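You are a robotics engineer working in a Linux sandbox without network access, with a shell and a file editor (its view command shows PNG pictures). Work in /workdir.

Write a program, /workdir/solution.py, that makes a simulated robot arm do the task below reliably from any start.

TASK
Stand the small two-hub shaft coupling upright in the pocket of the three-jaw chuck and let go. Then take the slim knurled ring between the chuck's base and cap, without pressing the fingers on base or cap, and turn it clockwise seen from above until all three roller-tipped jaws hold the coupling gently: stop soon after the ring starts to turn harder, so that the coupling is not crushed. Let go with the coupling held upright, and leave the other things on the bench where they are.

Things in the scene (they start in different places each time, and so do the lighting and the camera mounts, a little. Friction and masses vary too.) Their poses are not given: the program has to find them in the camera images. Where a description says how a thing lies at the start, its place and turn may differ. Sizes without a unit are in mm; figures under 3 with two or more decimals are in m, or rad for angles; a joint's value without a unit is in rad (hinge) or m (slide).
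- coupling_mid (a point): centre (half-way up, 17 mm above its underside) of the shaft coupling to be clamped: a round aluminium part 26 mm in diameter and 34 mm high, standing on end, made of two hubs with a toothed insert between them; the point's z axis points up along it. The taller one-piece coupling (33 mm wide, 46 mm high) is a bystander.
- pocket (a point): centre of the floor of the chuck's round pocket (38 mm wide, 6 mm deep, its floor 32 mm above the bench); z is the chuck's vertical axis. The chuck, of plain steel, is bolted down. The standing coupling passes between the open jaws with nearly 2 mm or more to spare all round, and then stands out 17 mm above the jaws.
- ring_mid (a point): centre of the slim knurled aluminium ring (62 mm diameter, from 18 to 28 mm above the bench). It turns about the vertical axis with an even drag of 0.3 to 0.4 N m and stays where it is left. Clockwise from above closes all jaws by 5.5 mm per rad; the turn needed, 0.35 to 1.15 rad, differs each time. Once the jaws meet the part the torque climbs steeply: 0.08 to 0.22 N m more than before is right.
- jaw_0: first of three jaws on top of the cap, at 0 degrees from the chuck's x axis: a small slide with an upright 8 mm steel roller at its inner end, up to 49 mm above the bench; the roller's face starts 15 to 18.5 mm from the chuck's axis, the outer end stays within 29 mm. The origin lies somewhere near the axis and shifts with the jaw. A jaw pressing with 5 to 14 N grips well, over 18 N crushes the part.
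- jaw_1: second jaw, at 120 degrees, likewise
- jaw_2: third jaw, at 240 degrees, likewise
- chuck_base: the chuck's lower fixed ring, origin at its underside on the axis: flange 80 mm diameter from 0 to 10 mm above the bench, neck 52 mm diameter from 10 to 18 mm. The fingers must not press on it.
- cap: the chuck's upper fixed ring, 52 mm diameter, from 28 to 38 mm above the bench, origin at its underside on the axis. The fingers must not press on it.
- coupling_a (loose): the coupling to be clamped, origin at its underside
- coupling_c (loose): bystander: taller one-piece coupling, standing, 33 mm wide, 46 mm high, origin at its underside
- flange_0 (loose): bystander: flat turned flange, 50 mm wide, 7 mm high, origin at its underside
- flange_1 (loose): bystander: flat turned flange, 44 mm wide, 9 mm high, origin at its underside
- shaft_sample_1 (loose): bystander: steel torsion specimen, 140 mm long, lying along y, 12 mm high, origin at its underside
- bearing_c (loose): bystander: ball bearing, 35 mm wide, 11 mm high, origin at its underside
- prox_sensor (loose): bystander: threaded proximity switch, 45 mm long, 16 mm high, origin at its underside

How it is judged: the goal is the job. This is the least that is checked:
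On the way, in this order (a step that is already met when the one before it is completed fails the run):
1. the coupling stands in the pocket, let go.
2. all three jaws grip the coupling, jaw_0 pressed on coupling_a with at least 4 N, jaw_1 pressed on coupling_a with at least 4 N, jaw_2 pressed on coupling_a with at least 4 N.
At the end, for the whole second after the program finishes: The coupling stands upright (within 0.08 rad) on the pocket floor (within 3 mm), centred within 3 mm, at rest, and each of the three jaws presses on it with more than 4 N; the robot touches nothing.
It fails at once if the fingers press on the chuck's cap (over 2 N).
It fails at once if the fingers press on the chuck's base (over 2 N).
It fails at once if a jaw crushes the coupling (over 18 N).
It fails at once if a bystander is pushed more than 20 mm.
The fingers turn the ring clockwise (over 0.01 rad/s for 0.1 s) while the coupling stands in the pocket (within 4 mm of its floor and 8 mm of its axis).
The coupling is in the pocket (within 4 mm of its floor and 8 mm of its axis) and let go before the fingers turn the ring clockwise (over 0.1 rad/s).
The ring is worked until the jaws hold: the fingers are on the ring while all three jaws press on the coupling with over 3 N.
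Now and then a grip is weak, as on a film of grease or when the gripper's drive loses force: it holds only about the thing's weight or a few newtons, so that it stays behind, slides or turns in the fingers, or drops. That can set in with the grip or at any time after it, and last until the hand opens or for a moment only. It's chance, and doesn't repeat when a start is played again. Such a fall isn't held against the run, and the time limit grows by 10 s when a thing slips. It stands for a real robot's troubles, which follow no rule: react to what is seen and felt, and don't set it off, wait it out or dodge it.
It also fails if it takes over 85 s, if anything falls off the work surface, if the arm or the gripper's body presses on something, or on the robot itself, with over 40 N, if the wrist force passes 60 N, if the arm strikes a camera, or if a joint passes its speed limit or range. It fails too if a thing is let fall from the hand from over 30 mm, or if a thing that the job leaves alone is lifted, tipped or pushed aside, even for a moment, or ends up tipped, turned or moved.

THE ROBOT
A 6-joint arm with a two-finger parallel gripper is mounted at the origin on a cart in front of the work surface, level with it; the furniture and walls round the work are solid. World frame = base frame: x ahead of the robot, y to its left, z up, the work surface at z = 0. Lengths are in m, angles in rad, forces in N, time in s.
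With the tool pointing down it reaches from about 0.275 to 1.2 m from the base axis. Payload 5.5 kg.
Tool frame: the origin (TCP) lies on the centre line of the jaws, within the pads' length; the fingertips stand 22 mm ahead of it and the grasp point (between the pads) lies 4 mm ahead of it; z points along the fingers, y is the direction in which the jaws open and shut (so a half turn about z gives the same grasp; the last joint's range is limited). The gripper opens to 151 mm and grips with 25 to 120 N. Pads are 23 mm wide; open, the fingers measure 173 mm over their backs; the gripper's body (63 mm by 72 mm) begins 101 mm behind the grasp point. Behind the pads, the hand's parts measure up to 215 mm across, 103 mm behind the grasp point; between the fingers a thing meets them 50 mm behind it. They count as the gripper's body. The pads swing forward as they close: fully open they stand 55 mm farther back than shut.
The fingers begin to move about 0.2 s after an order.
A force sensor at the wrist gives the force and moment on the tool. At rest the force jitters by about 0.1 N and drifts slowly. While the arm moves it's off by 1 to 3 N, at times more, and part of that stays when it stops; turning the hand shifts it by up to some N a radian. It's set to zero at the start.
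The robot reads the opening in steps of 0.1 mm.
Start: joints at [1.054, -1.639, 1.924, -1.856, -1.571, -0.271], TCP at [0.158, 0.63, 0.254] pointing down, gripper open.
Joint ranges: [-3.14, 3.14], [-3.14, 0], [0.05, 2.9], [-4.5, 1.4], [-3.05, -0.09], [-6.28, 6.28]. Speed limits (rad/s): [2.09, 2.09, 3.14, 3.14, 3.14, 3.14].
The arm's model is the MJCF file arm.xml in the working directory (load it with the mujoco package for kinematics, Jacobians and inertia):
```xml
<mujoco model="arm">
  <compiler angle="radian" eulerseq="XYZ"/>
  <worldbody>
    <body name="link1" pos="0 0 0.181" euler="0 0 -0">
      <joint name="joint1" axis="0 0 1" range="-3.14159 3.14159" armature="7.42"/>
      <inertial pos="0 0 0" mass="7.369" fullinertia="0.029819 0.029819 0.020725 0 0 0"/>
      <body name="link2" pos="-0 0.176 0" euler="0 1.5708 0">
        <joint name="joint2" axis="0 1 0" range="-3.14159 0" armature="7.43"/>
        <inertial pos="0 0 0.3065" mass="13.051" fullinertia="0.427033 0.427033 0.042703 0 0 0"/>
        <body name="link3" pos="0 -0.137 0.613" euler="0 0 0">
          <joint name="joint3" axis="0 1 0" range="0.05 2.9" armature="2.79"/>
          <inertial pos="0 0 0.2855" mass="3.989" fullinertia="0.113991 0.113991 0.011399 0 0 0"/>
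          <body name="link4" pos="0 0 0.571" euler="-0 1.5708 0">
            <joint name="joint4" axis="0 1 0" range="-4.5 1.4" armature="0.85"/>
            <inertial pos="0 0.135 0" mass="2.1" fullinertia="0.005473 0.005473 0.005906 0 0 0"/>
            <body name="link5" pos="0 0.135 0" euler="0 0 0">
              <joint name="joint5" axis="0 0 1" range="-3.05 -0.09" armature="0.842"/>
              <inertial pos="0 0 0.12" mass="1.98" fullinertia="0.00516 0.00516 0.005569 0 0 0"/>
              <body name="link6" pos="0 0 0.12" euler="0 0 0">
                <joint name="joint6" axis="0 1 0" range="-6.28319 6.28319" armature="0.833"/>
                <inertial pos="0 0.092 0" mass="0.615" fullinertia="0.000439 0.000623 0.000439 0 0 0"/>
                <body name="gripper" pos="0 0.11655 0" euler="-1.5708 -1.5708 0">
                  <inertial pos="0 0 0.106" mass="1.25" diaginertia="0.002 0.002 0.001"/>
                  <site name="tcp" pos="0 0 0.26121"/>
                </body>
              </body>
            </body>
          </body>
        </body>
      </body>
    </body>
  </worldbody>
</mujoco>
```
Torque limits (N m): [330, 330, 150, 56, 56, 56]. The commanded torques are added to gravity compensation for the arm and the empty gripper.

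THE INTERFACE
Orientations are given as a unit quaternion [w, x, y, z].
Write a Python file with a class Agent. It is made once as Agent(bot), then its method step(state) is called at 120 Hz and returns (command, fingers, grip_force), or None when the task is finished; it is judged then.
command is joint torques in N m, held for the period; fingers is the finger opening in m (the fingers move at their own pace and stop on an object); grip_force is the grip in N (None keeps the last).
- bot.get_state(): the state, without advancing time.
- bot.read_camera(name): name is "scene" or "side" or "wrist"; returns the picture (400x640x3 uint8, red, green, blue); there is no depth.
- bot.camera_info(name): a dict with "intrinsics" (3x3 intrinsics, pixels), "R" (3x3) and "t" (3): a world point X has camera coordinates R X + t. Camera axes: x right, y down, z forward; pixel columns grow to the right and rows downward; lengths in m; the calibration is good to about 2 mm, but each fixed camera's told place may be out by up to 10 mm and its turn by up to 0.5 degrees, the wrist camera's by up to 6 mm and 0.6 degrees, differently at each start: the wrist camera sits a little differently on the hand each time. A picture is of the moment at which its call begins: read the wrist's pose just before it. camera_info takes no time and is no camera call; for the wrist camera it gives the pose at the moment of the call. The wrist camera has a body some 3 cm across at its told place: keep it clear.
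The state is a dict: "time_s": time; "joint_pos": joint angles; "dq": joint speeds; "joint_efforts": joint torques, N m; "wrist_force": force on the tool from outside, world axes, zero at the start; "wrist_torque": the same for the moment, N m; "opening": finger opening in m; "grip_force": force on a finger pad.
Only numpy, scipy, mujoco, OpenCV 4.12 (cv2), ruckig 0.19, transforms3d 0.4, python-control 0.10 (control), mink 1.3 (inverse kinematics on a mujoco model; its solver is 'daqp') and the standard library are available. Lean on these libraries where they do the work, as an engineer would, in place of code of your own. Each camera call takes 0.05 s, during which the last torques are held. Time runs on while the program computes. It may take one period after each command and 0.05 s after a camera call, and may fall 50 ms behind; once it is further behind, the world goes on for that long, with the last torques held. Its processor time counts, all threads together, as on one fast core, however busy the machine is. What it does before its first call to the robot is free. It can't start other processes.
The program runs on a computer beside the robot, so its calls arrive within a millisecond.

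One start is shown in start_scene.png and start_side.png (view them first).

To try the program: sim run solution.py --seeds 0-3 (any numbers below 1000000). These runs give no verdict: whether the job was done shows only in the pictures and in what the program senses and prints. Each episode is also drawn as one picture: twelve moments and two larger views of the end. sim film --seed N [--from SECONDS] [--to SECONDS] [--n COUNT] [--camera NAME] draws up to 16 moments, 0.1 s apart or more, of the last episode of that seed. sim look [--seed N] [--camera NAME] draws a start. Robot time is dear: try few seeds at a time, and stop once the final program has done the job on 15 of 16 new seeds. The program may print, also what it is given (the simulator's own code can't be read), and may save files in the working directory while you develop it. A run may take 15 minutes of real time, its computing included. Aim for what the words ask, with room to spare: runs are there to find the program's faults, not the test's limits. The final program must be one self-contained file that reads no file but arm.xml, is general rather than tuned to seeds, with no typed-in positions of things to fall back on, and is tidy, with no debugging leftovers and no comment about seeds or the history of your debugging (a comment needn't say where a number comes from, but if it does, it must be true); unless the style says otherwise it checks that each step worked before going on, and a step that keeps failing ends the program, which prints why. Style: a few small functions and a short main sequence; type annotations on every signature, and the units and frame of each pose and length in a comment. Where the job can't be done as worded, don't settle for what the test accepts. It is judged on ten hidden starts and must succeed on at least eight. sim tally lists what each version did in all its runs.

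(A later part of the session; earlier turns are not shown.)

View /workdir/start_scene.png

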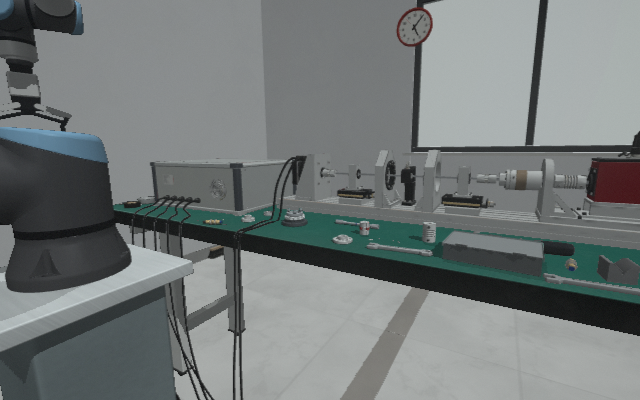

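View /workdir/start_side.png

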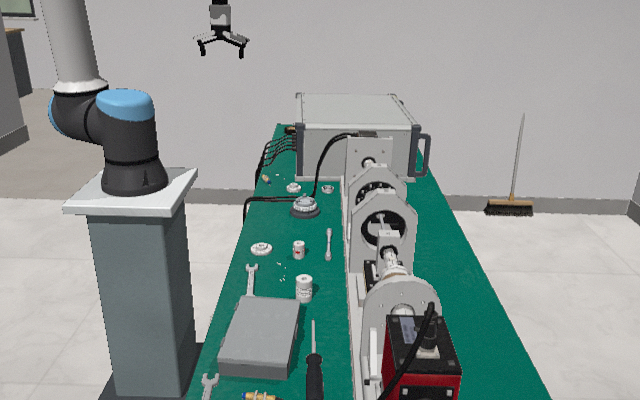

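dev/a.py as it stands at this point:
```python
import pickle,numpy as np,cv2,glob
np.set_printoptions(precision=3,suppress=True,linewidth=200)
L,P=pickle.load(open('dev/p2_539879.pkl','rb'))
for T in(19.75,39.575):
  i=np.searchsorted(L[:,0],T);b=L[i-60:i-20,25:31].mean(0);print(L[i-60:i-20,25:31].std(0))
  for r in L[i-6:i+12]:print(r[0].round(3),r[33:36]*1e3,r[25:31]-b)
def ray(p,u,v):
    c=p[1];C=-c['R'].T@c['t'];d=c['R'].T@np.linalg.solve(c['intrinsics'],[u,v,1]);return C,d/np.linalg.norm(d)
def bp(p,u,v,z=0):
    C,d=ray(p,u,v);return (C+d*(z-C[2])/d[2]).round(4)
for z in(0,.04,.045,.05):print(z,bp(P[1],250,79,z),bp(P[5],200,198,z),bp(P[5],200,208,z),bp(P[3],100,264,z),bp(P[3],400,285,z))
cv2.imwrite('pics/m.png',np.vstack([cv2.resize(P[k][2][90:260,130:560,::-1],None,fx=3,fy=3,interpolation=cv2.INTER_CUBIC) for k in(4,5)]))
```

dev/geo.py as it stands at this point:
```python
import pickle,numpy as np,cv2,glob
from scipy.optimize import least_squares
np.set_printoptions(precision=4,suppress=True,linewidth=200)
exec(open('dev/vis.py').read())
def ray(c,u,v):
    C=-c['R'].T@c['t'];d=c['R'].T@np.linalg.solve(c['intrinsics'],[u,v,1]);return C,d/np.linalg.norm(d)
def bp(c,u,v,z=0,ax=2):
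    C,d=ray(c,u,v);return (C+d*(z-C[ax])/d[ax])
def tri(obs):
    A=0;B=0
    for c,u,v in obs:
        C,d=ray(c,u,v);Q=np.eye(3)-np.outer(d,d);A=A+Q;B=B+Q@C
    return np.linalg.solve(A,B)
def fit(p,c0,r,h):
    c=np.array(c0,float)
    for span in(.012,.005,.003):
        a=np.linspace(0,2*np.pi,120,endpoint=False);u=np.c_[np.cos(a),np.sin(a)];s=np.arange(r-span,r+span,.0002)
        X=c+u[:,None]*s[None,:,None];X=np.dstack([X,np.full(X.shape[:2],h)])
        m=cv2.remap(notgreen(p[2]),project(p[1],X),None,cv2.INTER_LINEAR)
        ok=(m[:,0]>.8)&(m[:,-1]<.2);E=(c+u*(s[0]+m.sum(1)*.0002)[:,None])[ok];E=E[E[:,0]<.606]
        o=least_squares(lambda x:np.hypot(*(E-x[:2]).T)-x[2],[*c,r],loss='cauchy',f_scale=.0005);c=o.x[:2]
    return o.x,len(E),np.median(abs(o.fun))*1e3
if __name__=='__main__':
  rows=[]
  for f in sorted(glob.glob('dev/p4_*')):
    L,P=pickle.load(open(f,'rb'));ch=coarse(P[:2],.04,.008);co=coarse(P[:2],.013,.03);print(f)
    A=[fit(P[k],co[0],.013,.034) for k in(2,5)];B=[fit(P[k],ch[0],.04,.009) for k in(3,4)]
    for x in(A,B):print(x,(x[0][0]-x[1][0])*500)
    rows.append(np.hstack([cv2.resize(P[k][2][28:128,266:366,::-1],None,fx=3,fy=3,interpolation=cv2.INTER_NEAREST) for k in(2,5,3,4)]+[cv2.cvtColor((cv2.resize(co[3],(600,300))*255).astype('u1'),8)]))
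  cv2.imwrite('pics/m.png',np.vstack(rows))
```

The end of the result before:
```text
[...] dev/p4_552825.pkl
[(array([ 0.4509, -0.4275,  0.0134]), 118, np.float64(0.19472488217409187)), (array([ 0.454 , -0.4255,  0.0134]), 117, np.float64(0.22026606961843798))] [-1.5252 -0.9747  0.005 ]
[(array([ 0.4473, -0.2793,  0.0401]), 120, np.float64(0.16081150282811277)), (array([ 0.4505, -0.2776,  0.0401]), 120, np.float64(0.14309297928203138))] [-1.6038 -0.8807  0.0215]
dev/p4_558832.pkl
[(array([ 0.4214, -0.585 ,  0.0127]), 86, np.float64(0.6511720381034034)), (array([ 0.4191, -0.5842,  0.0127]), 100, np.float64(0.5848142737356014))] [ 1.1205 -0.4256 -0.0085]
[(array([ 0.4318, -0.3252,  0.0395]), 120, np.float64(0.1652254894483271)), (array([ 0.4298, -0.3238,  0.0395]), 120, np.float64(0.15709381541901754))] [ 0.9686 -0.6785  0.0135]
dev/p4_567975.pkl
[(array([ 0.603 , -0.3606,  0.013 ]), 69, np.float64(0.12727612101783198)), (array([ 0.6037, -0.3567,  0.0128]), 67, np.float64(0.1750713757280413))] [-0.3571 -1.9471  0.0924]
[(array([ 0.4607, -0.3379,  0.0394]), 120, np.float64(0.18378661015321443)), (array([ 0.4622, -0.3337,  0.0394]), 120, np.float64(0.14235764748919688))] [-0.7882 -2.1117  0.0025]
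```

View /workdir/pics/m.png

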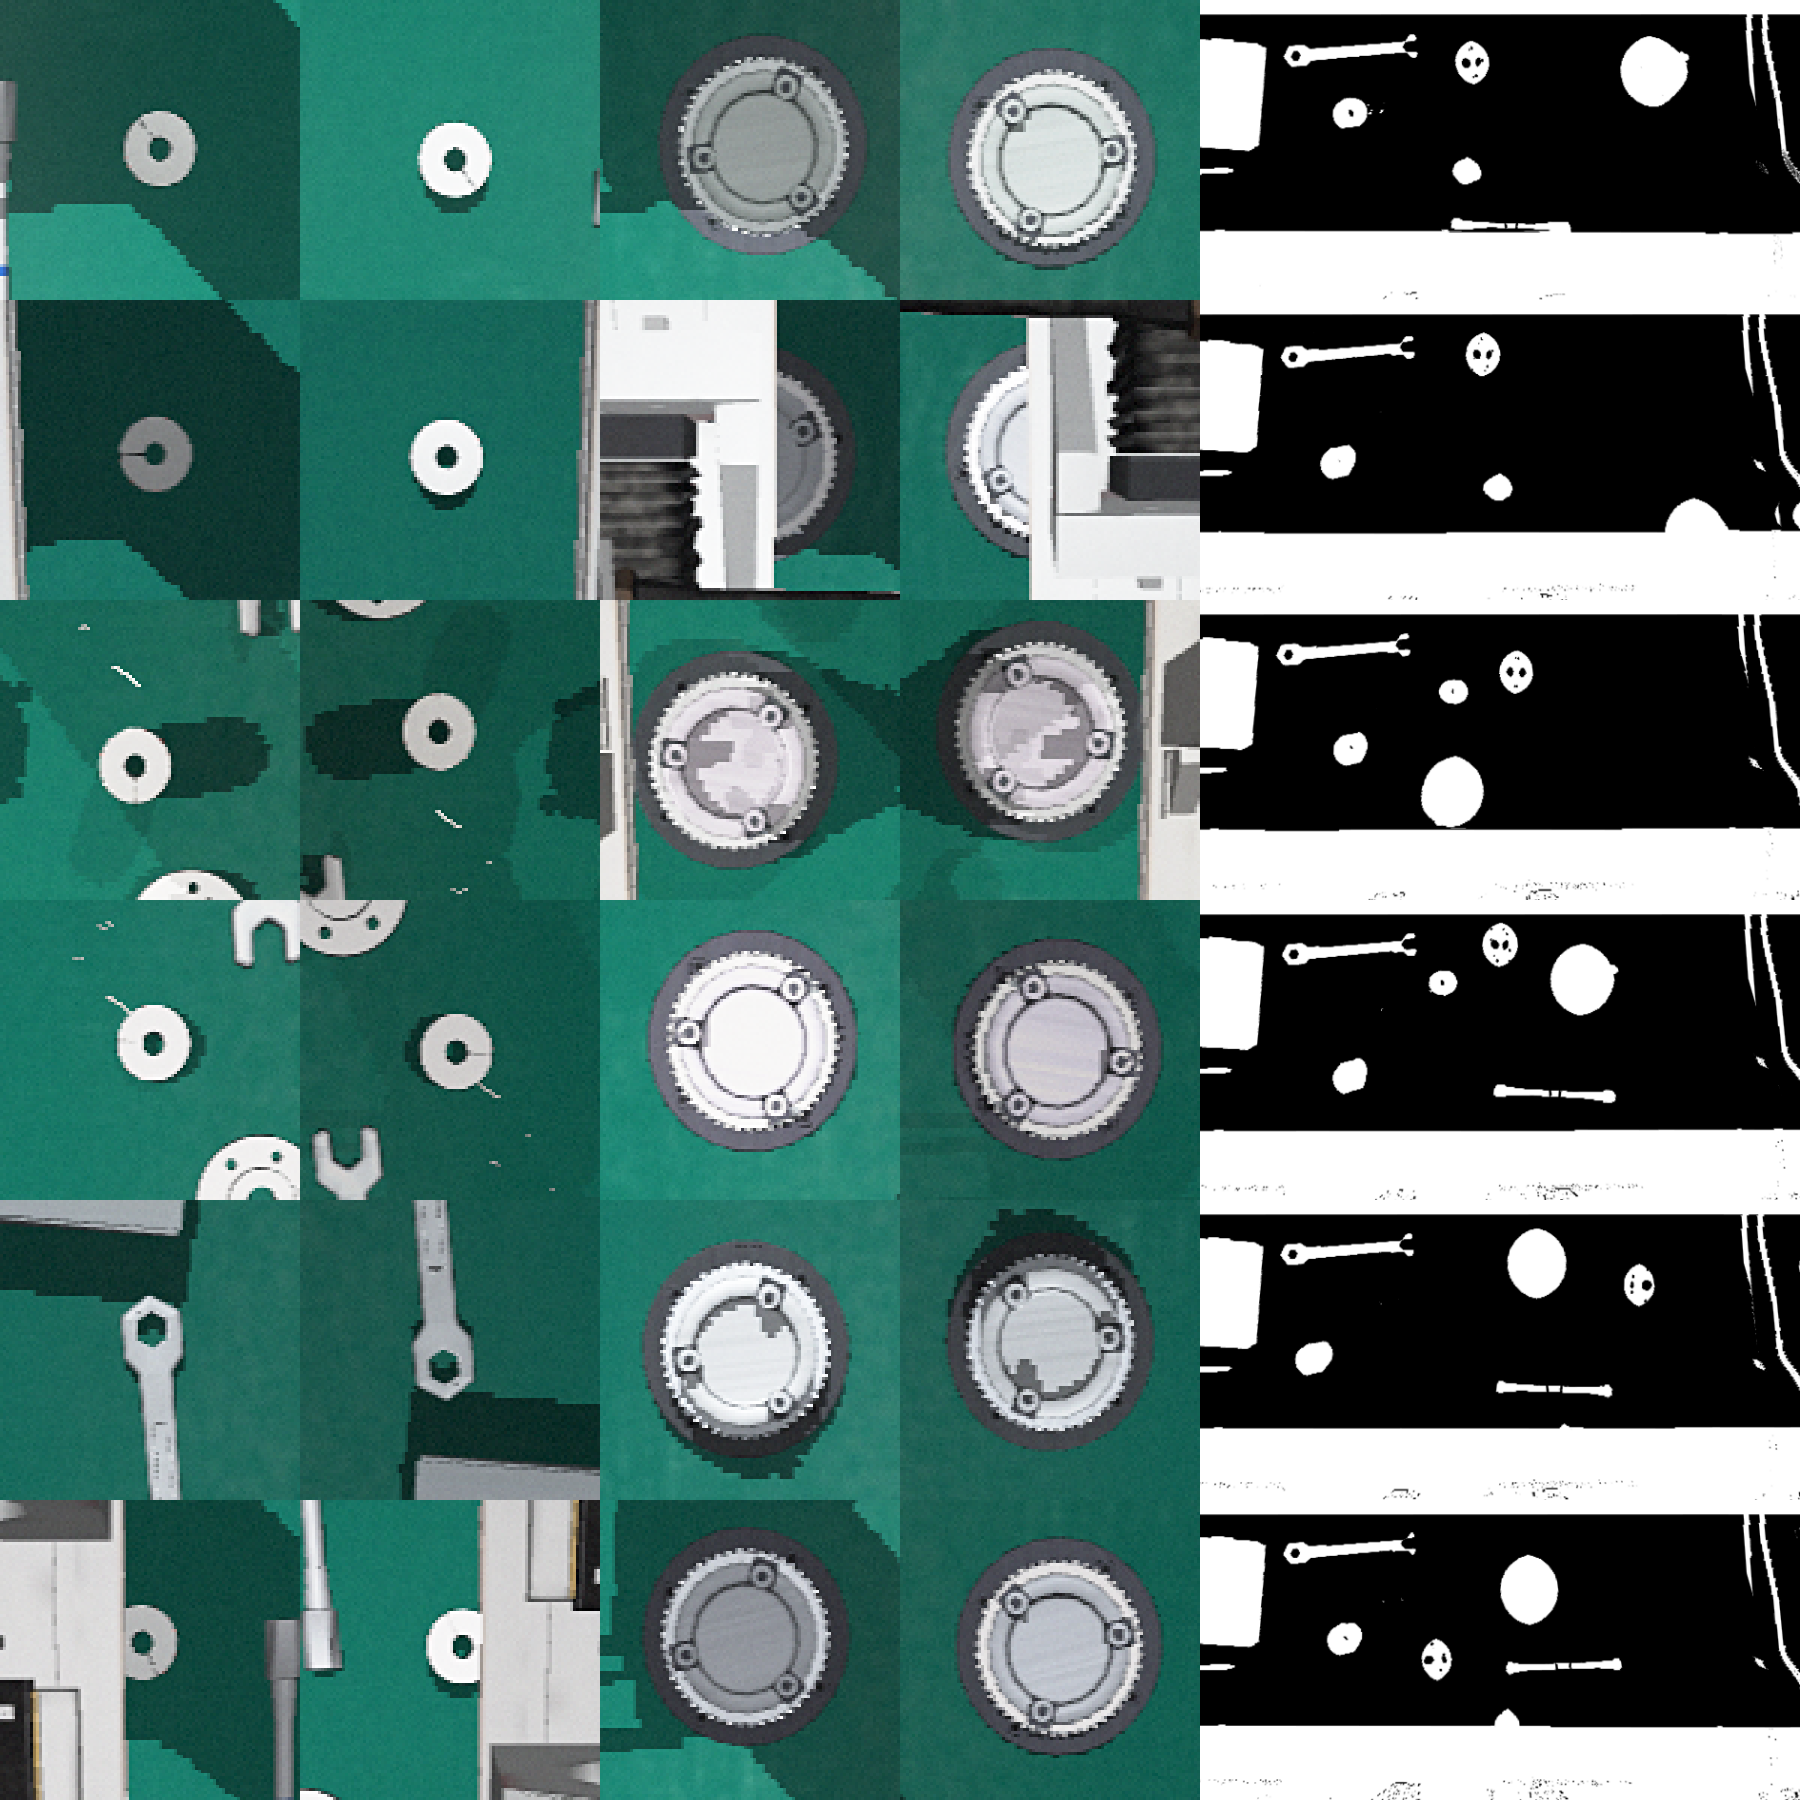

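```bash
cd /workdir; cat > dev/a.py <<'E'
import sys;sys.path.insert(0,'dev')
from geo import *
L,P=pickle.load(open('dev/p4_539879.pkl','rb'));L,Q=pickle.load(open('dev/p2_539879.pkl','rb'));L,S=pickle.load(open('dev/p1_539879.pkl','rb'))
e=P[2][3][1].T@np.array([-.0001,.0019,0])
for p in P[:6]+Q+S[2:]:
    p[1]['t']=p[1]['t']+p[1]['R']@p[3][1]@e
c=[p[1] for p in P];q=[p[1] for p in Q]
print('endplate top near',tri([(c[3],958-640,40),(c[4],319,119),(q[1],963-640,90)]), tri([(c[3],958-640,60),(c[4],319,100),(q[1],978-640,90)]))
print('bed edge',bp(c[4],310,150,.058),bp(c[3],323,20,.058))
print('bracket1', tri([(c[5],1007-640,120),(q[2],332,84)]), tri([(c[5],1007-640,106),(q[2],353,84)]))
for z in (.058,.1,.15,.2):print(z,bp(q[2],330,83,z),bp(q[2],353,83,z),bp(q[2],180,83,z),bp(q[2],203,83,z),bp(q[2],248,84,z),bp(q[2],308,84,z),'stage',bp(q[2],405,93,z),bp(q[2],463,93,z),bp(q[2],400,105,z),bp(q[2],482,105,z))
# cables
for nm,pts in(('A',[(300,128),(330,130),(370,132),(394,137)]),('B',[(300,171),(340,171),(375,171),(392,168)])):
  for u,v in pts:
    print(nm,[ (bp(c[3],u,v,z).round(3).tolist(),project(c[6],bp(c[3],u,v,z)).round().tolist()) for z in(.1,.15,.2)])
for u,v in[(360,126),(345,127),(332,135),(322,152),(318,170),(315,188),(311,195),(280,195),(250,196)]: print([ (bp(c[6],u,v,y,1).round(3).tolist(),project(c[0],bp(c[6],u,v,y,1)).round().tolist()) for y in(-.12,-.105,-.09)])
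print([bp(c[0],u,v,.004) for u,v in[(400,0),(399,60),(400,125)]],bp(c[3],1178-640,123,.004))
print('hand');p=S[4];Pp,R=p[3]
for nm,k,pts in(('62',4,[(140,236),(170,236),(124,370),(195,370),(420,240),(385,232),(238,212),(338,210),(355,210)]),):
  p=S[k];Pp,R=p[3];cc=dict(p[1]);cc['t']=cc['R']@Pp+cc['t'];cc['R']=cc['R']@R
  for u,v in pts:print(u,v,[bp(cc,u,v,x,0) for x in(.0115,.02,.03)])
cv2.imwrite('pics/m.png',np.hstack([cv2.resize(P[6][2][20:220,250:400,::-1],None,fx=5,fy=5,interpolation=cv2.INTER_CUBIC),cv2.resize(P[7][2][0:200,310:460,::-1],None,fx=5,fy=5,interpolation=cv2.INTER_CUBIC)]))
E
python dev/a.py; sim film --seed 0 --from 13 --n 1 --camera side
```

View /workdir/pics/m.png

```text
endplate top near [ 0.6182 -0.1756  0.2204] [ 0.6182 -0.1645  0.2197]
bed edge [ 0.6117 -0.2256  0.058 ] [ 0.611  -0.2081  0.058 ]
bracket1 [ 0.6177 -0.4105  0.0393] [ 0.6145 -0.3908  0.0768]
0.058 [ 0.6152 -0.4145  0.058 ] [ 0.6152 -0.3879  0.058 ] [ 0.6152 -0.5881  0.058 ] [ 0.6152 -0.5615  0.058 ] [ 0.6163 -0.5095  0.058 ] [ 0.6163 -0.44    0.058 ] stage [ 0.6263 -0.3268  0.058 ] [ 0.6263 -0.2591  0.058 ] [ 0.6399 -0.3317  0.058 ] [ 0.6399 -0.2349  0.058 ]
0.1 [ 0.6146 -0.4161  0.1   ] [ 0.6146 -0.392   0.1   ] [ 0.6146 -0.5732  0.1   ] [ 0.6146 -0.5491  0.1   ] [ 0.6156 -0.5021  0.1   ] [ 0.6156 -0.4392  0.1   ] stage [ 0.6247 -0.3367  0.1   ] [ 0.6247 -0.2754  0.1   ] [ 0.637  -0.3411  0.1   ] [ 0.637  -0.2535  0.1   ]
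0.15 [ 0.614 -0.418  0.15 ] [ 0.614  -0.3969  0.15  ] [ 0.614  -0.5555  0.15  ] [ 0.614  -0.5344  0.15  ] [ 0.6149 -0.4932  0.15  ] [ 0.6149 -0.4382  0.15  ] stage [ 0.6228 -0.3485  0.15  ] [ 0.6228 -0.2948  0.15  ] [ 0.6335 -0.3523  0.15  ] [ 0.6335 -0.2757  0.15  ]
0.2 [ 0.6133 -0.4199  0.2   ] [ 0.6133 -0.4018  0.2   ] [ 0.6133 -0.5378  0.2   ] [ 0.6133 -0.5197  0.2   ] [ 0.6141 -0.4844  0.2   ] [ 0.6141 -0.4372  0.2   ] stage [ 0.6209 -0.3603  0.2   ] [ 0.6209 -0.3142  0.2   ] [ 0.6301 -0.3635  0.2   ] [ 0.6301 -0.2978  0.2   ]
A [([0.633, -0.11, 0.1], [351.0, 164.0]), ([0.631, -0.116, 0.15], [350.0, 147.0]), ([0.629, -0.122, 0.2], [350.0, 130.0])]
A [([0.604, -0.108, 0.1], [340.0, 164.0]), ([0.606, -0.114, 0.15], [341.0, 147.0]), ([0.608, -0.121, 0.2], [342.0, 130.0])]
A [([0.566, -0.106, 0.1], [326.0, 164.0]), ([0.574, -0.113, 0.15], [329.0, 147.0]), ([0.581, -0.12, 0.2], [331.0, 130.0])]
A [([0.543, -0.101, 0.1], [318.0, 164.0]), ([0.554, -0.109, 0.15], [321.0, 147.0]), ([0.564, -0.116, 0.2], [325.0, 130.0])]
B [([0.634, -0.067, 0.1], [350.0, 159.0]), ([0.631, -0.08, 0.15], [350.0, 143.0]), ([0.629, -0.092, 0.2], [349.0, 127.0])]
B [([0.594, -0.067, 0.1], [336.0, 159.0]), ([0.597, -0.08, 0.15], [337.0, 143.0]), ([0.601, -0.092, 0.2], [339.0, 127.0])]
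B [([0.559, -0.067, 0.1], [324.0, 159.0]), ([0.568, -0.08, 0.15], [326.0, 144.0]), ([0.576, -0.092, 0.2], [329.0, 127.0])]
B [([0.543, -0.07, 0.1], [318.0, 160.0]), ([0.553, -0.082, 0.15], [321.0, 144.0]), ([0.564, -0.095, 0.2], [325.0, 127.0])]
[([0.656, -0.12, 0.209], [408.0, 313.0]), ([0.657, -0.105, 0.204], [423.0, 311.0]), ([0.658, -0.09, 0.2], [438.0, 309.0])]
[([0.617, -0.12, 0.207], [411.0, 273.0]), ([0.618, -0.105, 0.203], [427.0, 271.0]), ([0.618, -0.09, 0.198], [443.0, 269.0])]
[([0.583, -0.12, 0.186], [408.0, 226.0]), ([0.583, -0.105, 0.182], [424.0, 225.0]), ([0.583, -0.09, 0.177], [439.0, 223.0])]
[([0.555, -0.12, 0.14], [399.0, 182.0]), ([0.555, -0.105, 0.135], [413.0, 181.0]), ([0.555, -0.09, 0.13], [427.0, 179.0])]
[([0.543, -0.12, 0.089], [390.0, 159.0]), ([0.543, -0.105, 0.083], [402.0, 158.0]), ([0.543, -0.09, 0.078], [415.0, 157.0])]
[([0.534, -0.12, 0.036], [382.0, 142.0]), ([0.534, -0.105, 0.03], [393.0, 141.0]), ([0.534, -0.09, 0.024], [404.0, 140.0])]
[([0.522, -0.12, 0.016], [380.0, 130.0]), ([0.522, -0.105, 0.009], [391.0, 129.0]), ([0.522, -0.09, 0.003], [401.0, 128.0])]
[([0.437, -0.12, 0.018], [384.0, 58.0]), ([0.436, -0.105, 0.011], [396.0, 57.0]), ([0.434, -0.09, 0.005], [407.0, 56.0])]
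[([0.354, -0.12, 0.017], [388.0, -22.0]), ([0.352, -0.105, 0.01], [401.0, -23.0]), ([0.349, -0.09, 0.004], [413.0, -24.0])]
[array([ 0.3737, -0.1028,  0.004 ]), array([ 0.4389, -0.0992,  0.004 ]), array([ 0.5173, -0.0922,  0.004 ])] [ 0.3493 -0.103   0.004 ]
hand
140 236 [array([ 0.0115, -0.0739, -0.0248]), array([ 0.02  , -0.0639, -0.0437]), array([ 0.03  , -0.0522, -0.066 ])]
170 236 [array([ 0.0115, -0.058 , -0.0248]), array([ 0.02  , -0.0498, -0.0437]), array([ 0.03 , -0.04 , -0.066])]
124 370 [array([ 0.0115, -0.0359, -0.1178]), array([ 0.02  , -0.03  , -0.1268]), array([ 0.03  , -0.0231, -0.1373])]
195 370 [array([ 0.0115, -0.0156, -0.1179]), array([ 0.02  , -0.0119, -0.1268]), array([ 0.03  , -0.0075, -0.1373])]
420 240 [array([ 0.0115,  0.0726, -0.03  ]), array([ 0.02  ,  0.0668, -0.0483]), array([ 0.03  ,  0.06  , -0.0699])]
385 232 [array([ 0.0115,  0.0564, -0.0197]), array([ 0.02  ,  0.0524, -0.0391]), array([ 0.03  ,  0.0477, -0.062 ])]
238 212 [array([ 0.0115, -0.0295,  0.0114]), array([ 0.02  , -0.0243, -0.0114]), array([ 0.03  , -0.0181, -0.0382])]
338 210 [array([0.0115, 0.033 , 0.015 ]), array([ 0.02  ,  0.0315, -0.0082]), array([ 0.03  ,  0.0297, -0.0355])]
355 210 [array([0.0115, 0.0437, 0.0149]), array([ 0.02  ,  0.0411, -0.0082]), array([ 0.03  ,  0.0379, -0.0355])]
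picture: /workdir/pics/part_0_0.png
```

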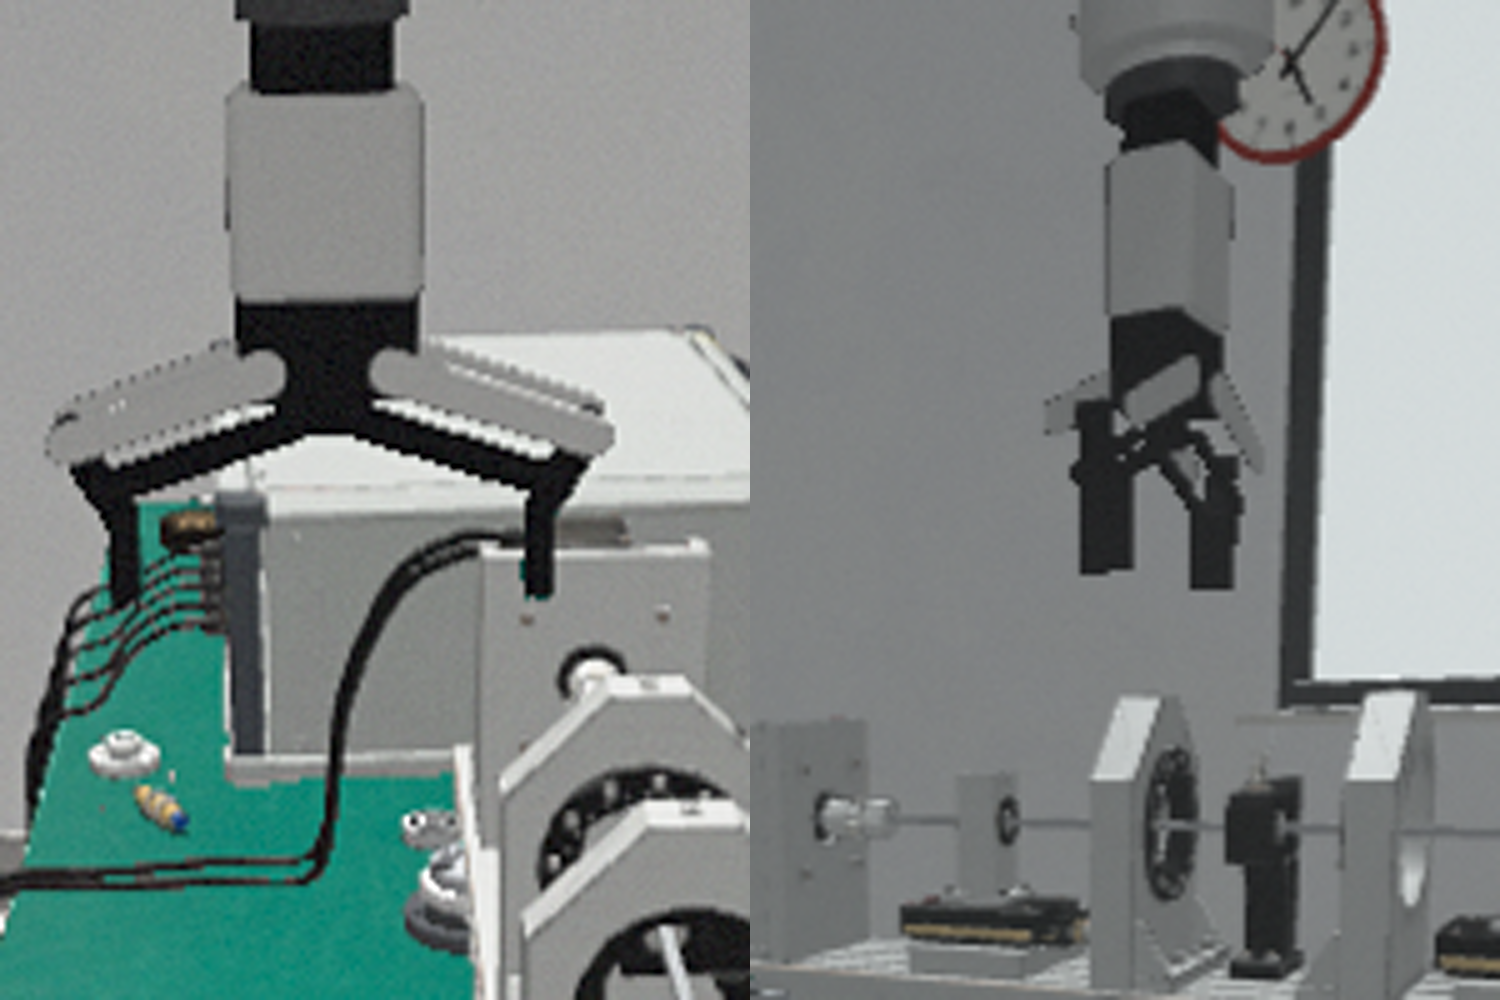

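```bash
cd /workdir; cat > solution.py <<'E'
"""Stand the two-hub coupling in the three-jaw chuck and tighten the ring by feel.

Units are m, rad, s, N and N m; positions are in the world frame unless a comment says otherwise.
A *pose* is [x, y, z, yaw, lean] of the TCP. At yaw = lean = 0 the hand points down, opens along
world y and has its camera on the robot's side. Yaw turns it about world z; lean tips its top
towards the camera's side, about the direction in which the fingers open.
"""
from collections import deque
from collections.abc import Callable, Generator, Sequence
from dataclasses import dataclass
from typing import Any

import cv2
import mujoco
import numpy as np
import ruckig
from scipy.optimize import least_squares
from transforms3d.euler import euler2mat

Array = np.ndarray
Steps = Generator[None, None, Any]  # yields once per control period
PERIOD = 1 / 120

# The parts: radii and heights above the bench, m.
COUPLING_R, COUPLING_H = 0.013, 0.034
TALL_COUPLING_R, TALL_COUPLING_H = 0.0165, 0.046
BASE_R, BASE_H = 0.040, 0.010
RING_R, POCKET_Z, JAW_TOP_Z = 0.031, 0.032, 0.049

# The hand: lengths and openings in m, grips in N.
PAD_HALF_WIDTH = 0.0115
OPEN_WIDE, OPEN_RING, OPEN_COUPLING = 0.151, 0.074, 0.042
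COUPLING_GRIP, RING_GRIP = 50.0, 70.0
GRIP_DEPTH = 0.014  # lowest point of the pads below the coupling's top
RING_TIP_Z = 0.015  # lowest point of the pads above the bench when on the ring
CARRY_Z, VIEW_Z = 0.105, 0.26  # TCP heights: clear of the loose parts, and clear of the rig

# Speeds, as (m/s, rad/s).
FAST, CAREFUL, SLOW, FEELING = (0.4, 1.8), (0.15, 1.0), (0.04, 0.6), (0.006, 0.12)
BUMP_FORCE = 20.0  # N, a change of wrist force that stops any move
TIGHTENING_TORQUE = 0.145  # N m above the ring's drag

# The fixed furniture, world frame, m. The parts are looked for on the strip in front of the rig.
STRIP_X, STRIP_Y = (0.365, 0.66), (-0.68, -0.05)
RIG_BED = ((0.611, -1.0, 0.0), (0.76, -0.02, 0.058))  # boxes as (low corner, high corner)
RIG_UPRIGHTS = (
    ((0.618, -0.177, 0.058), (0.75, -0.145, 0.221)),  # motor plate
    ((0.620, -0.145, 0.058), (0.75, -0.105, 0.150)),  # its gusset
    ((0.633, -0.165, 0.058), (0.74, -0.060, 0.220)),  # motor
    ((0.625, -0.335, 0.058), (0.74, -0.260, 0.078)),  # foot of the slide
    ((0.636, -0.345, 0.058), (0.74, -0.248, 0.100)),  # slide
    ((0.614, -0.423, 0.058), (0.76, -0.398, 0.250)),  # bearing blocks
    ((0.614, -0.545, 0.058), (0.76, -0.518, 0.250)),
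    ((0.615, -0.520, 0.058), (0.76, -0.420, 0.090)),  # their feet
)
CABLE = ((0.63, -0.122, 0.21), (0.583, -0.118, 0.19), (0.555, -0.108, 0.136),
         (0.531, -0.094, 0.015), (0.35, -0.103, 0.004))  # centre line of the nearer motor cable
BED_FACE_X = RIG_BED[0][0]
WANTED_GAP, AMPLE_GAP = 0.004, 0.015  # m, between the hand and an obstacle
YAWS = np.arange(-32, 33) * 0.05
LEANS = (0.0, 0.15, 0.3, 0.45, 0.6)


class StepFailed(Exception):
    """A step cannot be completed; the message says why."""


# ---------------------------------------------------------------- geometry

def orientation(yaw: float, lean: float) -> Array:
    """Rotation from the tool frame to the world frame."""
    return euler2mat(0.0, np.pi - lean, yaw)


def pose_for(xy: Array, lowest_z: float, yaw: float, lean: float, opening: float) -> Array:
    """Pose that centres the fingertips on xy with their lowest corner at lowest_z."""
    link = 0.080  # m, radius on which the pads swing back as they open
    reach = 0.022 - link + np.sqrt(link**2 - (opening / 2 + 0.0005)**2)
    tip = np.r_[xy, lowest_z + PAD_HALF_WIDTH * abs(np.sin(lean))]
    return np.r_[tip - reach * orientation(yaw, lean)[:, 2], yaw, lean]


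def raised(pose: Array, height: float) -> Array:
    """The pose moved up by height (m)."""
    return pose + [0, 0, height, 0, 0]


def way_out(pose: Array, rise: float) -> list[Array]:
    """Poses from a working pose: up by rise (m), back along the hand, then away from the rig."""
    lifted = raised(pose, rise)
    axis = orientation(*pose[3:])[:, 2]
    backed = lifted + np.r_[axis * (CARRY_Z - lifted[2]) / axis[2], 0, 0]
    return [pose, lifted, backed, np.r_[min(backed[0], BED_FACE_X - 0.06), backed[1:]]]


def overhead(pose: Array) -> Array:
    """The pose at the height where the hand clears everything."""
    return raised(pose, VIEW_Z - pose[2])


# ---------------------------------------------------------------- the robot

@dataclass
class View:
    """A wrist picture and where it was taken from."""
    image: Array  # RGB
    projection: Array  # 3x3, from world directions to homogeneous pixels
    centre: Array  # told place of the camera, world frame, m
    hand: Array  # rotation from the tool frame to the world frame


class Robot:
    """Cartesian computed-torque servo with motion, gripper and camera primitives."""

    def __init__(self, bot: Any) -> None:
        self.model = mujoco.MjModel.from_xml_path("arm.xml")
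        self.data = mujoco.MjData(self.model)
        self.bot = bot
        self.state = bot.get_state()
        position, rotation = self.tcp()
        # Counting the first yaw as positive leaves the last joint mid-range over the bench.
        yaw = np.arctan2(-rotation[1, 0], -rotation[0, 0]) % (2 * np.pi)
        self.pose = np.r_[position, yaw, 0.0]  # the servo's reference and its derivatives
        self.rate, self.acceleration = np.zeros(5), np.zeros(5)
        self.give = np.zeros(3)  # m, world frame: shift of the reference that yields to contact
        self.error_sum = np.zeros(6)
        self.opening, self.grip = OPEN_WIDE, COUPLING_GRIP
        self.camera_error = np.zeros(3)  # m, tool frame: told minus effective camera place

    def tcp(self) -> tuple[Array, Array]:
        """Measured position (m) and rotation of the TCP in the world frame."""
        self.data.qpos[:], self.data.qvel[:] = self.state["joint_pos"], self.state["dq"]
        mujoco.mj_forward(self.model, self.data)
        return self.data.site_xpos[0].copy(), self.data.site_xmat[0].reshape(3, 3).copy()

    def torques(self) -> Array:
        """Joint torques (N m, on top of gravity compensation) that track the reference."""
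        self.model.opt.gravity[:] = 0
        position, rotation = self.tcp()
        jacobian, jacobian_rate = np.zeros((6, 6)), np.zeros((6, 6))
        mujoco.mj_jacSite(self.model, self.data, jacobian[:3], jacobian[3:], 0)
        mujoco.mj_jacDot(self.model, self.data, jacobian_rate[:3], jacobian_rate[3:],
                         position, self.model.site_bodyid[0])
        wanted = orientation(*self.pose[3:])
        to_twist = np.zeros((6, 5))
        to_twist[:3, :3], to_twist[5, 3], to_twist[3:, 4] = np.eye(3), 1.0, -wanted[:, 1]
        error = np.r_[self.pose[:3] + self.give - position,
                      np.cross(rotation.T, wanted.T).sum(axis=0) / 2]
        self.error_sum += error * PERIOD
        bandwidth, speeds = 30.0, self.data.qvel  # rad/s
        demand = (to_twist @ self.acceleration - jacobian_rate @ speeds
                  + bandwidth**2 * (error + 6.0 * self.error_sum)
                  + 1.6 * bandwidth * (to_twist @ self.rate - jacobian @ speeds))
        torques = np.zeros(6)
        mujoco.mj_mulM(self.model, self.data, torques, np.linalg.solve(jacobian, demand))
        return torques + self.data.qfrc_bias

    def wrench(self) -> Array:
        """Wrist force (N) and moment (N m), world axes."""
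        return np.r_[self.state["wrist_force"], self.state["wrist_torque"]]

    def rest(self, duration: float) -> Steps:
        """Hold still for duration (s); returns the mean wrench."""
        end, readings = self.state["time_s"] + duration, []
        while self.state["time_s"] < end:
            yield
            readings.append(self.wrench())
        return np.mean(readings, axis=0)

    def move(self, target: Array, speed: tuple[float, float],
             until: Callable[[], bool] | None = None) -> Steps:
        """Go straight to a pose; returns True if until() ended the move early."""
        if np.allclose(target, self.pose, rtol=0, atol=1e-6):
            return False
        request, path = ruckig.InputParameter(5), ruckig.Trajectory(5)
        limits = np.repeat(speed, (3, 2))
        request.current_position, request.target_position = self.pose, target
        request.max_velocity, request.max_acceleration, request.max_jerk = limits, 4 * limits, 30 * limits
        request.synchronization = ruckig.Synchronization.Phase
        ruckig.Ruckig(5).calculate(request, path)
        force_before, stopped = self.wrench()[:3], False
        for time in np.arange(PERIOD, path.duration + PERIOD, PERIOD):
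            self.pose, self.rate, self.acceleration = map(np.array, path.at_time(time))
            yield
            if np.linalg.norm(self.wrench()[:3] - force_before) > BUMP_FORCE:
                self.pose = np.array(path.at_time(max(time - 5 * PERIOD, 0.0))[0])
                self.rate, self.acceleration = np.zeros(5), np.zeros(5)
                yield from self.rest(0.3)
                raise StepFailed(f"the hand ran into something near {self.pose[:3].round(3)}")
            if stopped := until is not None and until():
                break
        self.rate, self.acceleration = np.zeros(5), np.zeros(5)
        return stopped

    def follow(self, poses: Sequence[Array], speed: tuple[float, float]) -> Steps:
        """Go through the poses in turn."""
        for pose in poses:
            yield from self.move(pose, speed)

    def fingers(self, opening: float) -> Steps:
        """Order an opening (m) and wait for the fingers to stop; returns the opening reached."""
        self.opening = opening
        yield from self.rest(0.3)
        for _ in range(25):
            before = self.state["opening"]
            yield from self.rest(0.1)
            if abs(self.state["opening"] - before) < 0.0002:
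                break
        return self.state["opening"]

    def release(self, opening: float) -> Steps:
        """Bring the fingers to an opening (m) at which they hold nothing."""
        if abs((yield from self.fingers(opening)) - opening) > 0.003:
            raise StepFailed("the fingers did not reach the ordered opening")

    def holds(self, radius: float) -> bool:
        """Whether the fingers stand on a round thing of this radius (m)."""
        return abs(self.state["opening"] - 2 * radius) < 0.0025

    def look(self) -> Steps:
        """Settle, then return a View."""
        yield from self.rest(0.15)
        info = self.bot.camera_info("wrist")
        view = View(self.bot.read_camera("wrist").astype(np.float32), info["intrinsics"] @ info["R"],
                    -info["R"].T @ info["t"], self.tcp()[1])
        yield
        return view

    def look_down_on(self, xy: Array, yaw: float) -> Steps:
        """Return a View taken with the camera straight above xy (m)."""
        info, (position, rotation) = self.bot.camera_info("wrist"), self.tcp()
        mount = rotation.T @ (-info["R"].T @ info["t"] - position)  # m, tool frame
        self.opening = OPEN_WIDE
        yield from self.move(np.r_[xy - (orientation(yaw, 0) @ mount)[:2], VIEW_Z, yaw, 0], FAST)
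        return (yield from self.look())


# ---------------------------------------------------------------- seeing

def sample(view: View, error: Array, xy: Array, z: float) -> Array:
    """Colours seen at a grid of world points (m), given the camera's error; black outside."""
    rays = np.dstack([xy, np.full(xy.shape[:2], z)]) - (view.centre - view.hand @ error)
    pixels = rays @ view.projection.T
    return cv2.remap(view.image, (pixels[..., :2] / pixels[..., 2:]).astype(np.float32),
                     None, cv2.INTER_LINEAR)


def not_bench(colours: Array) -> Array:
    """0 on the green mat, lit or shaded, rising to 1 on anything else."""
    greenness = (colours[..., 1] - colours[..., 0]) / (colours[..., 1] + 8)
    return np.clip((0.4 - greenness) / 0.2, 0, 1)


def strip_grid() -> Array:
    """World xy (m) of a grid of 1 mm cells over the strip."""
    return np.dstack(np.meshgrid(np.arange(*STRIP_X, 0.001), np.arange(*STRIP_Y, 0.001), indexing="ij"))


def annulus_sum(cells: Array, inner: float, outer: float) -> Array:
    """For each 1 mm cell, the sum of the cells between two radii (m) from it."""
    size = int(outer * 1000) + 1
    distance = np.hypot(*np.mgrid[-size:size + 1, -size:size + 1]) / 1000
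    kernel = ((distance >= inner) & (distance < outer)).astype(np.float32)
    return cv2.filter2D(cells.astype(np.float32), -1, kernel, borderType=cv2.BORDER_CONSTANT)


def disc_scores(views: Sequence[View], error: Array, radius: float, z: float) -> Array:
    """How well (up to 1) each cell centres a disc at height z with mat all round it."""
    grid = strip_grid()
    solid = np.min([not_bench(sample(view, error, grid, z)) for view in views], axis=0) - 0.5
    visible = grid[..., 0] < BED_FACE_X - 0.004
    inside, outside = (annulus_sum(solid * visible, *band) / (annulus_sum(visible, *band) + 1000 * radius)
                       for band in ((radius / 2, radius - 0.001), (radius + 0.001, radius + 0.005)))
    return inside - outside


def insert_scores(views: Sequence[View], error: Array) -> Array:
    """How much (up to 1) of the coupling's red insert shows round each cell."""
    grid, red = strip_grid(), 0.0
    for view in views:
        r, g, b = np.moveaxis(sample(view, error, grid, COUPLING_H / 2), 2, 0)
        red = red + ((r - g > 10 + 0.15 * r) & (g - b < 0.3 * (r - g)))
    return np.clip(annulus_sum(red * (grid[..., 0] < BED_FACE_X + 0.003), 0, COUPLING_R + 0.004) / 8, 0, 1)


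def best_places(scores: Array, count: int) -> list[Array]:
    """World xy (m) of the highest separate peaks, best first."""
    grid, places = strip_grid(), []
    for _ in range(count):
        places.append(grid[np.unravel_index(scores.argmax(), scores.shape)])
        scores = np.where(np.linalg.norm(grid - places[-1], axis=2) > 0.025, scores, -np.inf)
    return places


def fit_rim(view: View, error: Array, guess: Array, radius: float, z: float) -> Array | None:
    """World xy (m) of a round rim at height z seen from straight above, or None if it isn't one."""
    angles = np.linspace(0, 2 * np.pi, 180, endpoint=False)
    spokes, centre, step = np.c_[np.cos(angles), np.sin(angles)], guess, 0.0002
    for span in (min(0.6 * radius, 0.016), 0.004, 0.002):
        along = np.arange(radius - span, radius + span, step)
        solid = not_bench(sample(view, error, centre + spokes[:, None] * along[:, None], z))
        crosses = (solid[:, 0] > 0.8) & (solid[:, -1] < 0.2)
        rim = (centre + spokes * (along[0] + step * (solid.sum(axis=1, keepdims=True) - 0.5)))[crosses]
        rim = rim[rim[:, 0] < BED_FACE_X - 0.0015]
        if len(rim) < 15:
            return None
        # The third unknown lets the radius stray a little, for blur and the camera's height error.
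        fit = least_squares(lambda p: np.r_[np.linalg.norm(rim - p[:2], axis=1) - radius - p[2], p[2]],
                            np.r_[centre, 0.0], loss="cauchy", f_scale=span / 6)
        centre = fit.x[:2]
    return centre if abs(fit.x[2]) < 0.0012 and np.median(abs(fit.fun)) < 0.00035 else None


def survey(robot: Robot) -> Steps:
    """Return Views of the whole strip."""
    views = []
    for share in (0.25, 0.75):
        xy = np.array([STRIP_X[0] + 0.08, STRIP_Y[1] + share * (STRIP_Y[0] - STRIP_Y[1])])
        views.append((yield from robot.look_down_on(xy, 0.0)))
    return views


def locate_chuck(robot: Robot, views: list[View]) -> Steps:
    """Return the chuck's axis (world xy, m) and calibrate the camera on it.

    The camera's error reverses with a half turn of the hand, so the mean of two such sightings
    is free of it and half their difference is the error.
    """
    none = np.zeros(3)
    for guess in best_places(disc_scores(views, none, BASE_R, BASE_H), 2):
        first = yield from robot.look_down_on(guess, np.pi / 2)
        second = yield from robot.look_down_on(guess, -np.pi / 2)
        seen = [fit_rim(view, none, guess, BASE_R, BASE_H) for view in (first, second)]
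        if seen[0] is not None and seen[1] is not None:
            robot.camera_error = first.hand.T @ np.r_[(seen[0] - seen[1]) / 2, 0]
            return (seen[0] + seen[1]) / 2
    raise StepFailed("the chuck was not found")


def locate_coupling(robot: Robot, views: list[View]) -> Steps:
    """Return the axis (world xy, m) of the coupling standing on the bench."""
    error = robot.camera_error
    scores = disc_scores(views, error, COUPLING_R, COUPLING_H) + insert_scores(views, error)
    for guess in best_places(scores, 3):
        view = yield from robot.look_down_on(guess, -np.pi / 2)
        if (xy := fit_rim(view, error, guess, COUPLING_R, COUPLING_H)) is not None:
            return xy
    raise StepFailed("the coupling was not found standing on the bench")


# ---------------------------------------------------------------- keeping clear

class Clearance:
    """Distance between a box model of the hand and what stands round the work."""

    def __init__(self, opening: float, posts: Sequence[tuple[Array, float, float]], part_edge_x: float) -> None:
        """Posts are (xy, radius, height); the rig's bed is left out if the part itself reaches it."""
        def box(low: Sequence[float], high: Sequence[float]) -> str:
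            middle, half = np.add(high, low) / 2, abs(np.subtract(high, low)) / 2
            return '<geom type="box" pos="{} {} {}" size="{} {} {}"/>'.format(*middle, *half)

        world = [box(*corners) for corners in RIG_UPRIGHTS]
        world += [box(*RIG_BED)] * bool(part_edge_x < BED_FACE_X - WANTED_GAP)
        world += ['<geom type="capsule" size="0.007" fromto="{} {} {} {} {} {}"/>'.format(*a, *b)
                  for a, b in zip(CABLE, CABLE[1:])]
        world += [f'<geom type="cylinder" pos="{x} {y} 0" size="{r} {h}"/>' for (x, y), r, h in posts]
        # The hand, tool frame, m: body, camera, then each finger's pad, knuckle and links.
        pad, tip = opening / 2, pose_for(np.zeros(2), 0, 0, 0, opening)[2]
        hand = [box((-0.032, -0.042, -0.3), (0.032, 0.042, -0.097)),
                box((0.065, -0.005, -0.225), (0.113, 0.043, -0.177))]
        for side in (-1, 1):
            hand += [box((-0.0115, side * pad, tip - 0.03), (0.0115, side * (pad + 0.011), tip)),
                     box((-0.013, side * pad, tip - 0.06), (0.013, side * (pad + 0.026), tip - 0.032)),
                     box((-0.021, 0, -0.11), (0.021, side * (pad + 0.034), tip - 0.057))]
        self.model = mujoco.MjModel.from_xml_string(
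            f'<mujoco><default><default class="hand"><geom margin="{AMPLE_GAP}"/></default></default>'
            f'<worldbody>{"".join(world)}<body childclass="hand"><freejoint/>{"".join(hand)}</body>'
            '</worldbody></mujoco>')
        self.data = mujoco.MjData(self.model)

    def at(self, pose: Array) -> float:
        """The gap (m, at most AMPLE_GAP) at a pose."""
        self.data.qpos[:3] = pose[:3]
        mujoco.mju_mat2Quat(self.data.qpos[3:], orientation(*pose[3:]).ravel())
        mujoco.mj_kinematics(self.model, self.data)
        mujoco.mj_collision(self.model, self.data)
        return self.data.contact.dist.min(initial=AMPLE_GAP)

    def reaching(self, pose: Array, rise: float) -> float:
        """The least gap (m) on the way between a working pose and overhead."""
        way = way_out(pose, rise)
        way.append(overhead(way[-1]))
        return min(self.at(between) for a, b in zip(way, way[1:])
                   for between in np.linspace(a, b, 1 + int(np.linalg.norm(b - a) / 0.02), endpoint=False))


def best_yaw(gaps: Sequence[float]) -> float:
    """The yaw of YAWS with the most room, and of equals the one nearest to zero."""
    return YAWS[np.argmax(gaps - 1e-4 * abs(YAWS))]


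def plan_transfer(coupling: Array, chuck: Array, tall: Array) -> Steps:
    """Return the pick and place poses for these axes (world xy, m), leaning no more than needed."""
    bystander = (tall, TALL_COUPLING_R + 0.003, TALL_COUPLING_H)
    at_pick = Clearance(OPEN_COUPLING, [bystander, (chuck, RING_R, JAW_TOP_Z)], coupling[0] + COUPLING_R)
    at_place = Clearance(OPEN_COUPLING, [bystander], chuck[0] + BASE_R)
    options = []
    for lean in LEANS:
        poses, least = [], AMPLE_GAP
        for room, xy, floor, rise in ((at_pick, coupling, 0.0, PICK_RISE), (at_place, chuck, POCKET_Z, PLACE_RISE)):
            tip_z, gaps = floor + COUPLING_H - GRIP_DEPTH, []
            for yaw in YAWS:
                gaps.append(room.reaching(pose_for(xy, tip_z, yaw, lean, 2 * COUPLING_R), rise))
                if len(gaps) % 6 == 0:
                    yield
            poses.append(pose_for(xy, tip_z, best_yaw(gaps), lean, 2 * COUPLING_R))
            least = min(least, max(gaps))
        options.append((least, poses))
        if least >= WANTED_GAP:
            break
    return max(options, key=lambda option: option[0])[1]


def plan_stroke(chuck: Array, tall: Array) -> Steps:
    """Return the first and last yaw of a clockwise stroke on the ring, and the lean."""
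    room = Clearance(OPEN_RING, [(tall, TALL_COUPLING_R + 0.003, TALL_COUPLING_H)], chuck[0] + BASE_R)
    for lean in LEANS:
        gaps = []
        for yaw in YAWS:
            gaps.append(room.reaching(pose_for(chuck, RING_TIP_Z, yaw, lean, 2 * RING_R), 0.0))
            if len(gaps) % 6 == 0:
                yield
        for width in range(27, 4, -2):
            least = minimum_filter1d(gaps, width, mode="constant", cval=-1.0)
            if least.max() >= WANTED_GAP:
                half = (YAWS[width - 1] - YAWS[0]) / 2
                return best_yaw(least) + half, best_yaw(least) - half, lean
    raise StepFailed("the rig leaves the hand no room to turn the ring")


# ---------------------------------------------------------------- the job

def transfer(robot: Robot, pick: Array, place: Array) -> Steps:
    """Carry the coupling from the pick pose to the place pose; returns whether it got there."""
    way_up, way_down = way_out(pick, PICK_RISE), way_out(place, PLACE_RISE)
    robot.opening, robot.grip = OPEN_COUPLING, COUPLING_GRIP
    yield from robot.follow([overhead(way_up[-1]), way_up[-1]], FAST)
    yield from robot.follow(way_up[2::-2], CAREFUL)
    yield from robot.look()
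    yield from robot.fingers(0.0)
    yield from robot.look()
    yield from robot.follow(way_up, CAREFUL)
    yield from robot.look()
    yield from robot.follow(way_down[:1:-1], CAREFUL)
    yield from robot.look()
    if not robot.holds(COUPLING_R):
        raise StepFailed("lost")
    free = yield from robot.rest(0.15)

    def touches() -> bool:
        return robot.wrench()[2] - free[2] > 3.0

    if not (yield from robot.move(raised(place, 0.003), (0.015, 1), touches)):
        yield from robot.move(raised(place, -0.001), FEELING, touches)
    print("seat", robot.pose - place)
    yield from robot.release(OPEN_COUPLING)
    yield from robot.look()
    yield from robot.follow(way_down[2:], CAREFUL)
    yield from robot.look()
    return True


def tighten(robot: Robot, chuck: Array, first: float, last: float, lean: float) -> Steps:
    start, end = (pose_for(chuck, RING_TIP_Z, yaw, lean, 2 * RING_R) for yaw in (first, last))
    robot.grip = RING_GRIP
    yield from robot.release(OPEN_RING)
    yield from robot.follow(way_out(start, 0)[::-1], CAREFUL)
    yield from robot.rest(0.15)
    free = yield from robot.rest(0.3)
    print("ring", (yield from robot.fingers(0.0)), robot.wrench() - free)
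    recent, past = deque(maxlen=6), []

    def tight() -> bool:
        load = robot.wrench() - free
        robot.give[:2] = np.clip(robot.give[:2] + load[:2] * PERIOD / 8000, -0.002, 0.002)
        recent.append(load[5])
        if 0.08 < first - robot.pose[3] < 0.25:
            past.append(load[5])
        return np.mean(recent) > (np.median(past) if len(past) > 20 else 0.42) + TIGHTENING_TORQUE

    print((yield from robot.move(end, FEELING, tight)), np.median(past), first - robot.pose[3])
    yield from robot.release(OPEN_RING)
    yield from robot.follow(way_out(robot.pose, 0), CAREFUL)
    yield from robot.look()


def job(robot: Robot) -> Steps:
    """The main sequence."""
    views = yield from survey(robot)
    chuck = yield from locate_chuck(robot, views)
    tall = best_places(disc_scores(views, robot.camera_error, TALL_COUPLING_R, TALL_COUPLING_H), 1)[0]
    coupling = yield from locate_coupling(robot, views)
    pick, place = yield from plan_transfer(coupling, chuck, tall)
    stroke = yield from plan_stroke(chuck, tall)
    print(chuck, coupling, tall, pick, place, stroke)
    yield from transfer(robot, pick, place)
    yield from tighten(robot, chuck, *stroke)


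class Agent:
    """Advances the job by one control period per call."""

    def __init__(self, bot: Any) -> None:
        cv2.setNumThreads(1)
        self.robot = Robot(bot)
        self.steps = job(self.robot)

    def step(self, state: dict[str, Any]) -> tuple[Array, float, float] | None:
        """Return (joint torques in N m, opening in m, grip in N), or None at the end."""
        self.robot.state = state
        try:
            next(self.steps)
        except StopIteration:
            return None
        except StepFailed as reason:
            print(f"Stopped: {reason}.")
            return None
        return self.robot.torques(), self.robot.opening, self.robot.grip
E
sed -i 's/^from scipy.optimize/from scipy.ndimage import minimum_filter1d\nfrom scipy.optimize/; s/^CARRY_Z, VIEW_Z/PICK_RISE, PLACE_RISE = 0.002, 0.020  # straight lift that frees the coupling of bench and jaws\nCARRY_Z, VIEW_Z/' solution.py
cat > dev/wrap.py <<'E'

import pickle as _pk
np.set_printoptions(precision=4,suppress=True,linewidth=160)
_V=[];_L=[]
_look=Robot.look
def _lk(s):
    v=yield from _look(s);_V.append((s.state['time_s'],v.image.astype('u1'),v.projection,v.centre,v.hand,s.pose.copy()));return v
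Robot.look=_lk
_A=Agent
class Agent(_A):
    def step(s,st):
        o=_A.step(s,st);r=s.robot
        _L.append(np.r_[st['time_s'],r.pose,r.wrench(),st['opening'],st['grip_force'],r.opening,r.give,r.data.site_xpos[0]])
        if o is None: _pk.dump((np.array(_L),_V,r.camera_error),open('dev/r_SEED.pkl','wb'))
        return o
E
cat > dev/go.sh <<'E'
for s in "$@"; do (cat solution.py; sed s/SEED/$s/ dev/wrap.py) > dev/t_$s.py; sim run dev/t_$s.py --seeds $s | grep -v '^1 run'; done
E
bash dev/go.sh 2 3
```

```text
seed 2: ran (15.52 s, 0.18 s of it while the program computed)
  peaks (forces smoothed over 0.04 s; joint_speed as a share of its limit): {'wrist_N': 26.85, 'joint_speed': 0.53}
  printed:
    [ 0.5188 -0.1804] [ 0.5008 -0.3599] [ 0.533 -0.561] [ 0.5008 -0.3599  0.0409  0.      0.    ] [ 0.5188 -0.1804  0.0729  0.      0.    ] (np.float64(1.6), np.float64(0.30000000000000004), 0.0)
    Stopped: the hand ran into something near [ 0.501 -0.36   0.041].
seed 2 drawn, picture: /workdir/pics/film_12_2.png
seed 3: ran (15.32 s, 0.19 s of it while the program computed)
  peaks (forces smoothed over 0.04 s; joint_speed as a share of its limit): {'wrist_N': 31.05, 'joint_speed': 0.53}
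  printed:
    [ 0.4582 -0.206 ] [ 0.4229 -0.3299] [ 0.536 -0.559] [ 0.4229 -0.3299  0.0409  0.      0.    ] [ 0.4582 -0.206   0.0729  0.      0.    ] (np.float64(0.65), np.float64(-0.65), 0.0)
    Stopped: the hand ran into something near [ 0.423 -0.33   0.041].
seed 3 drawn, picture: /workdir/pics/film_13_3.png
```

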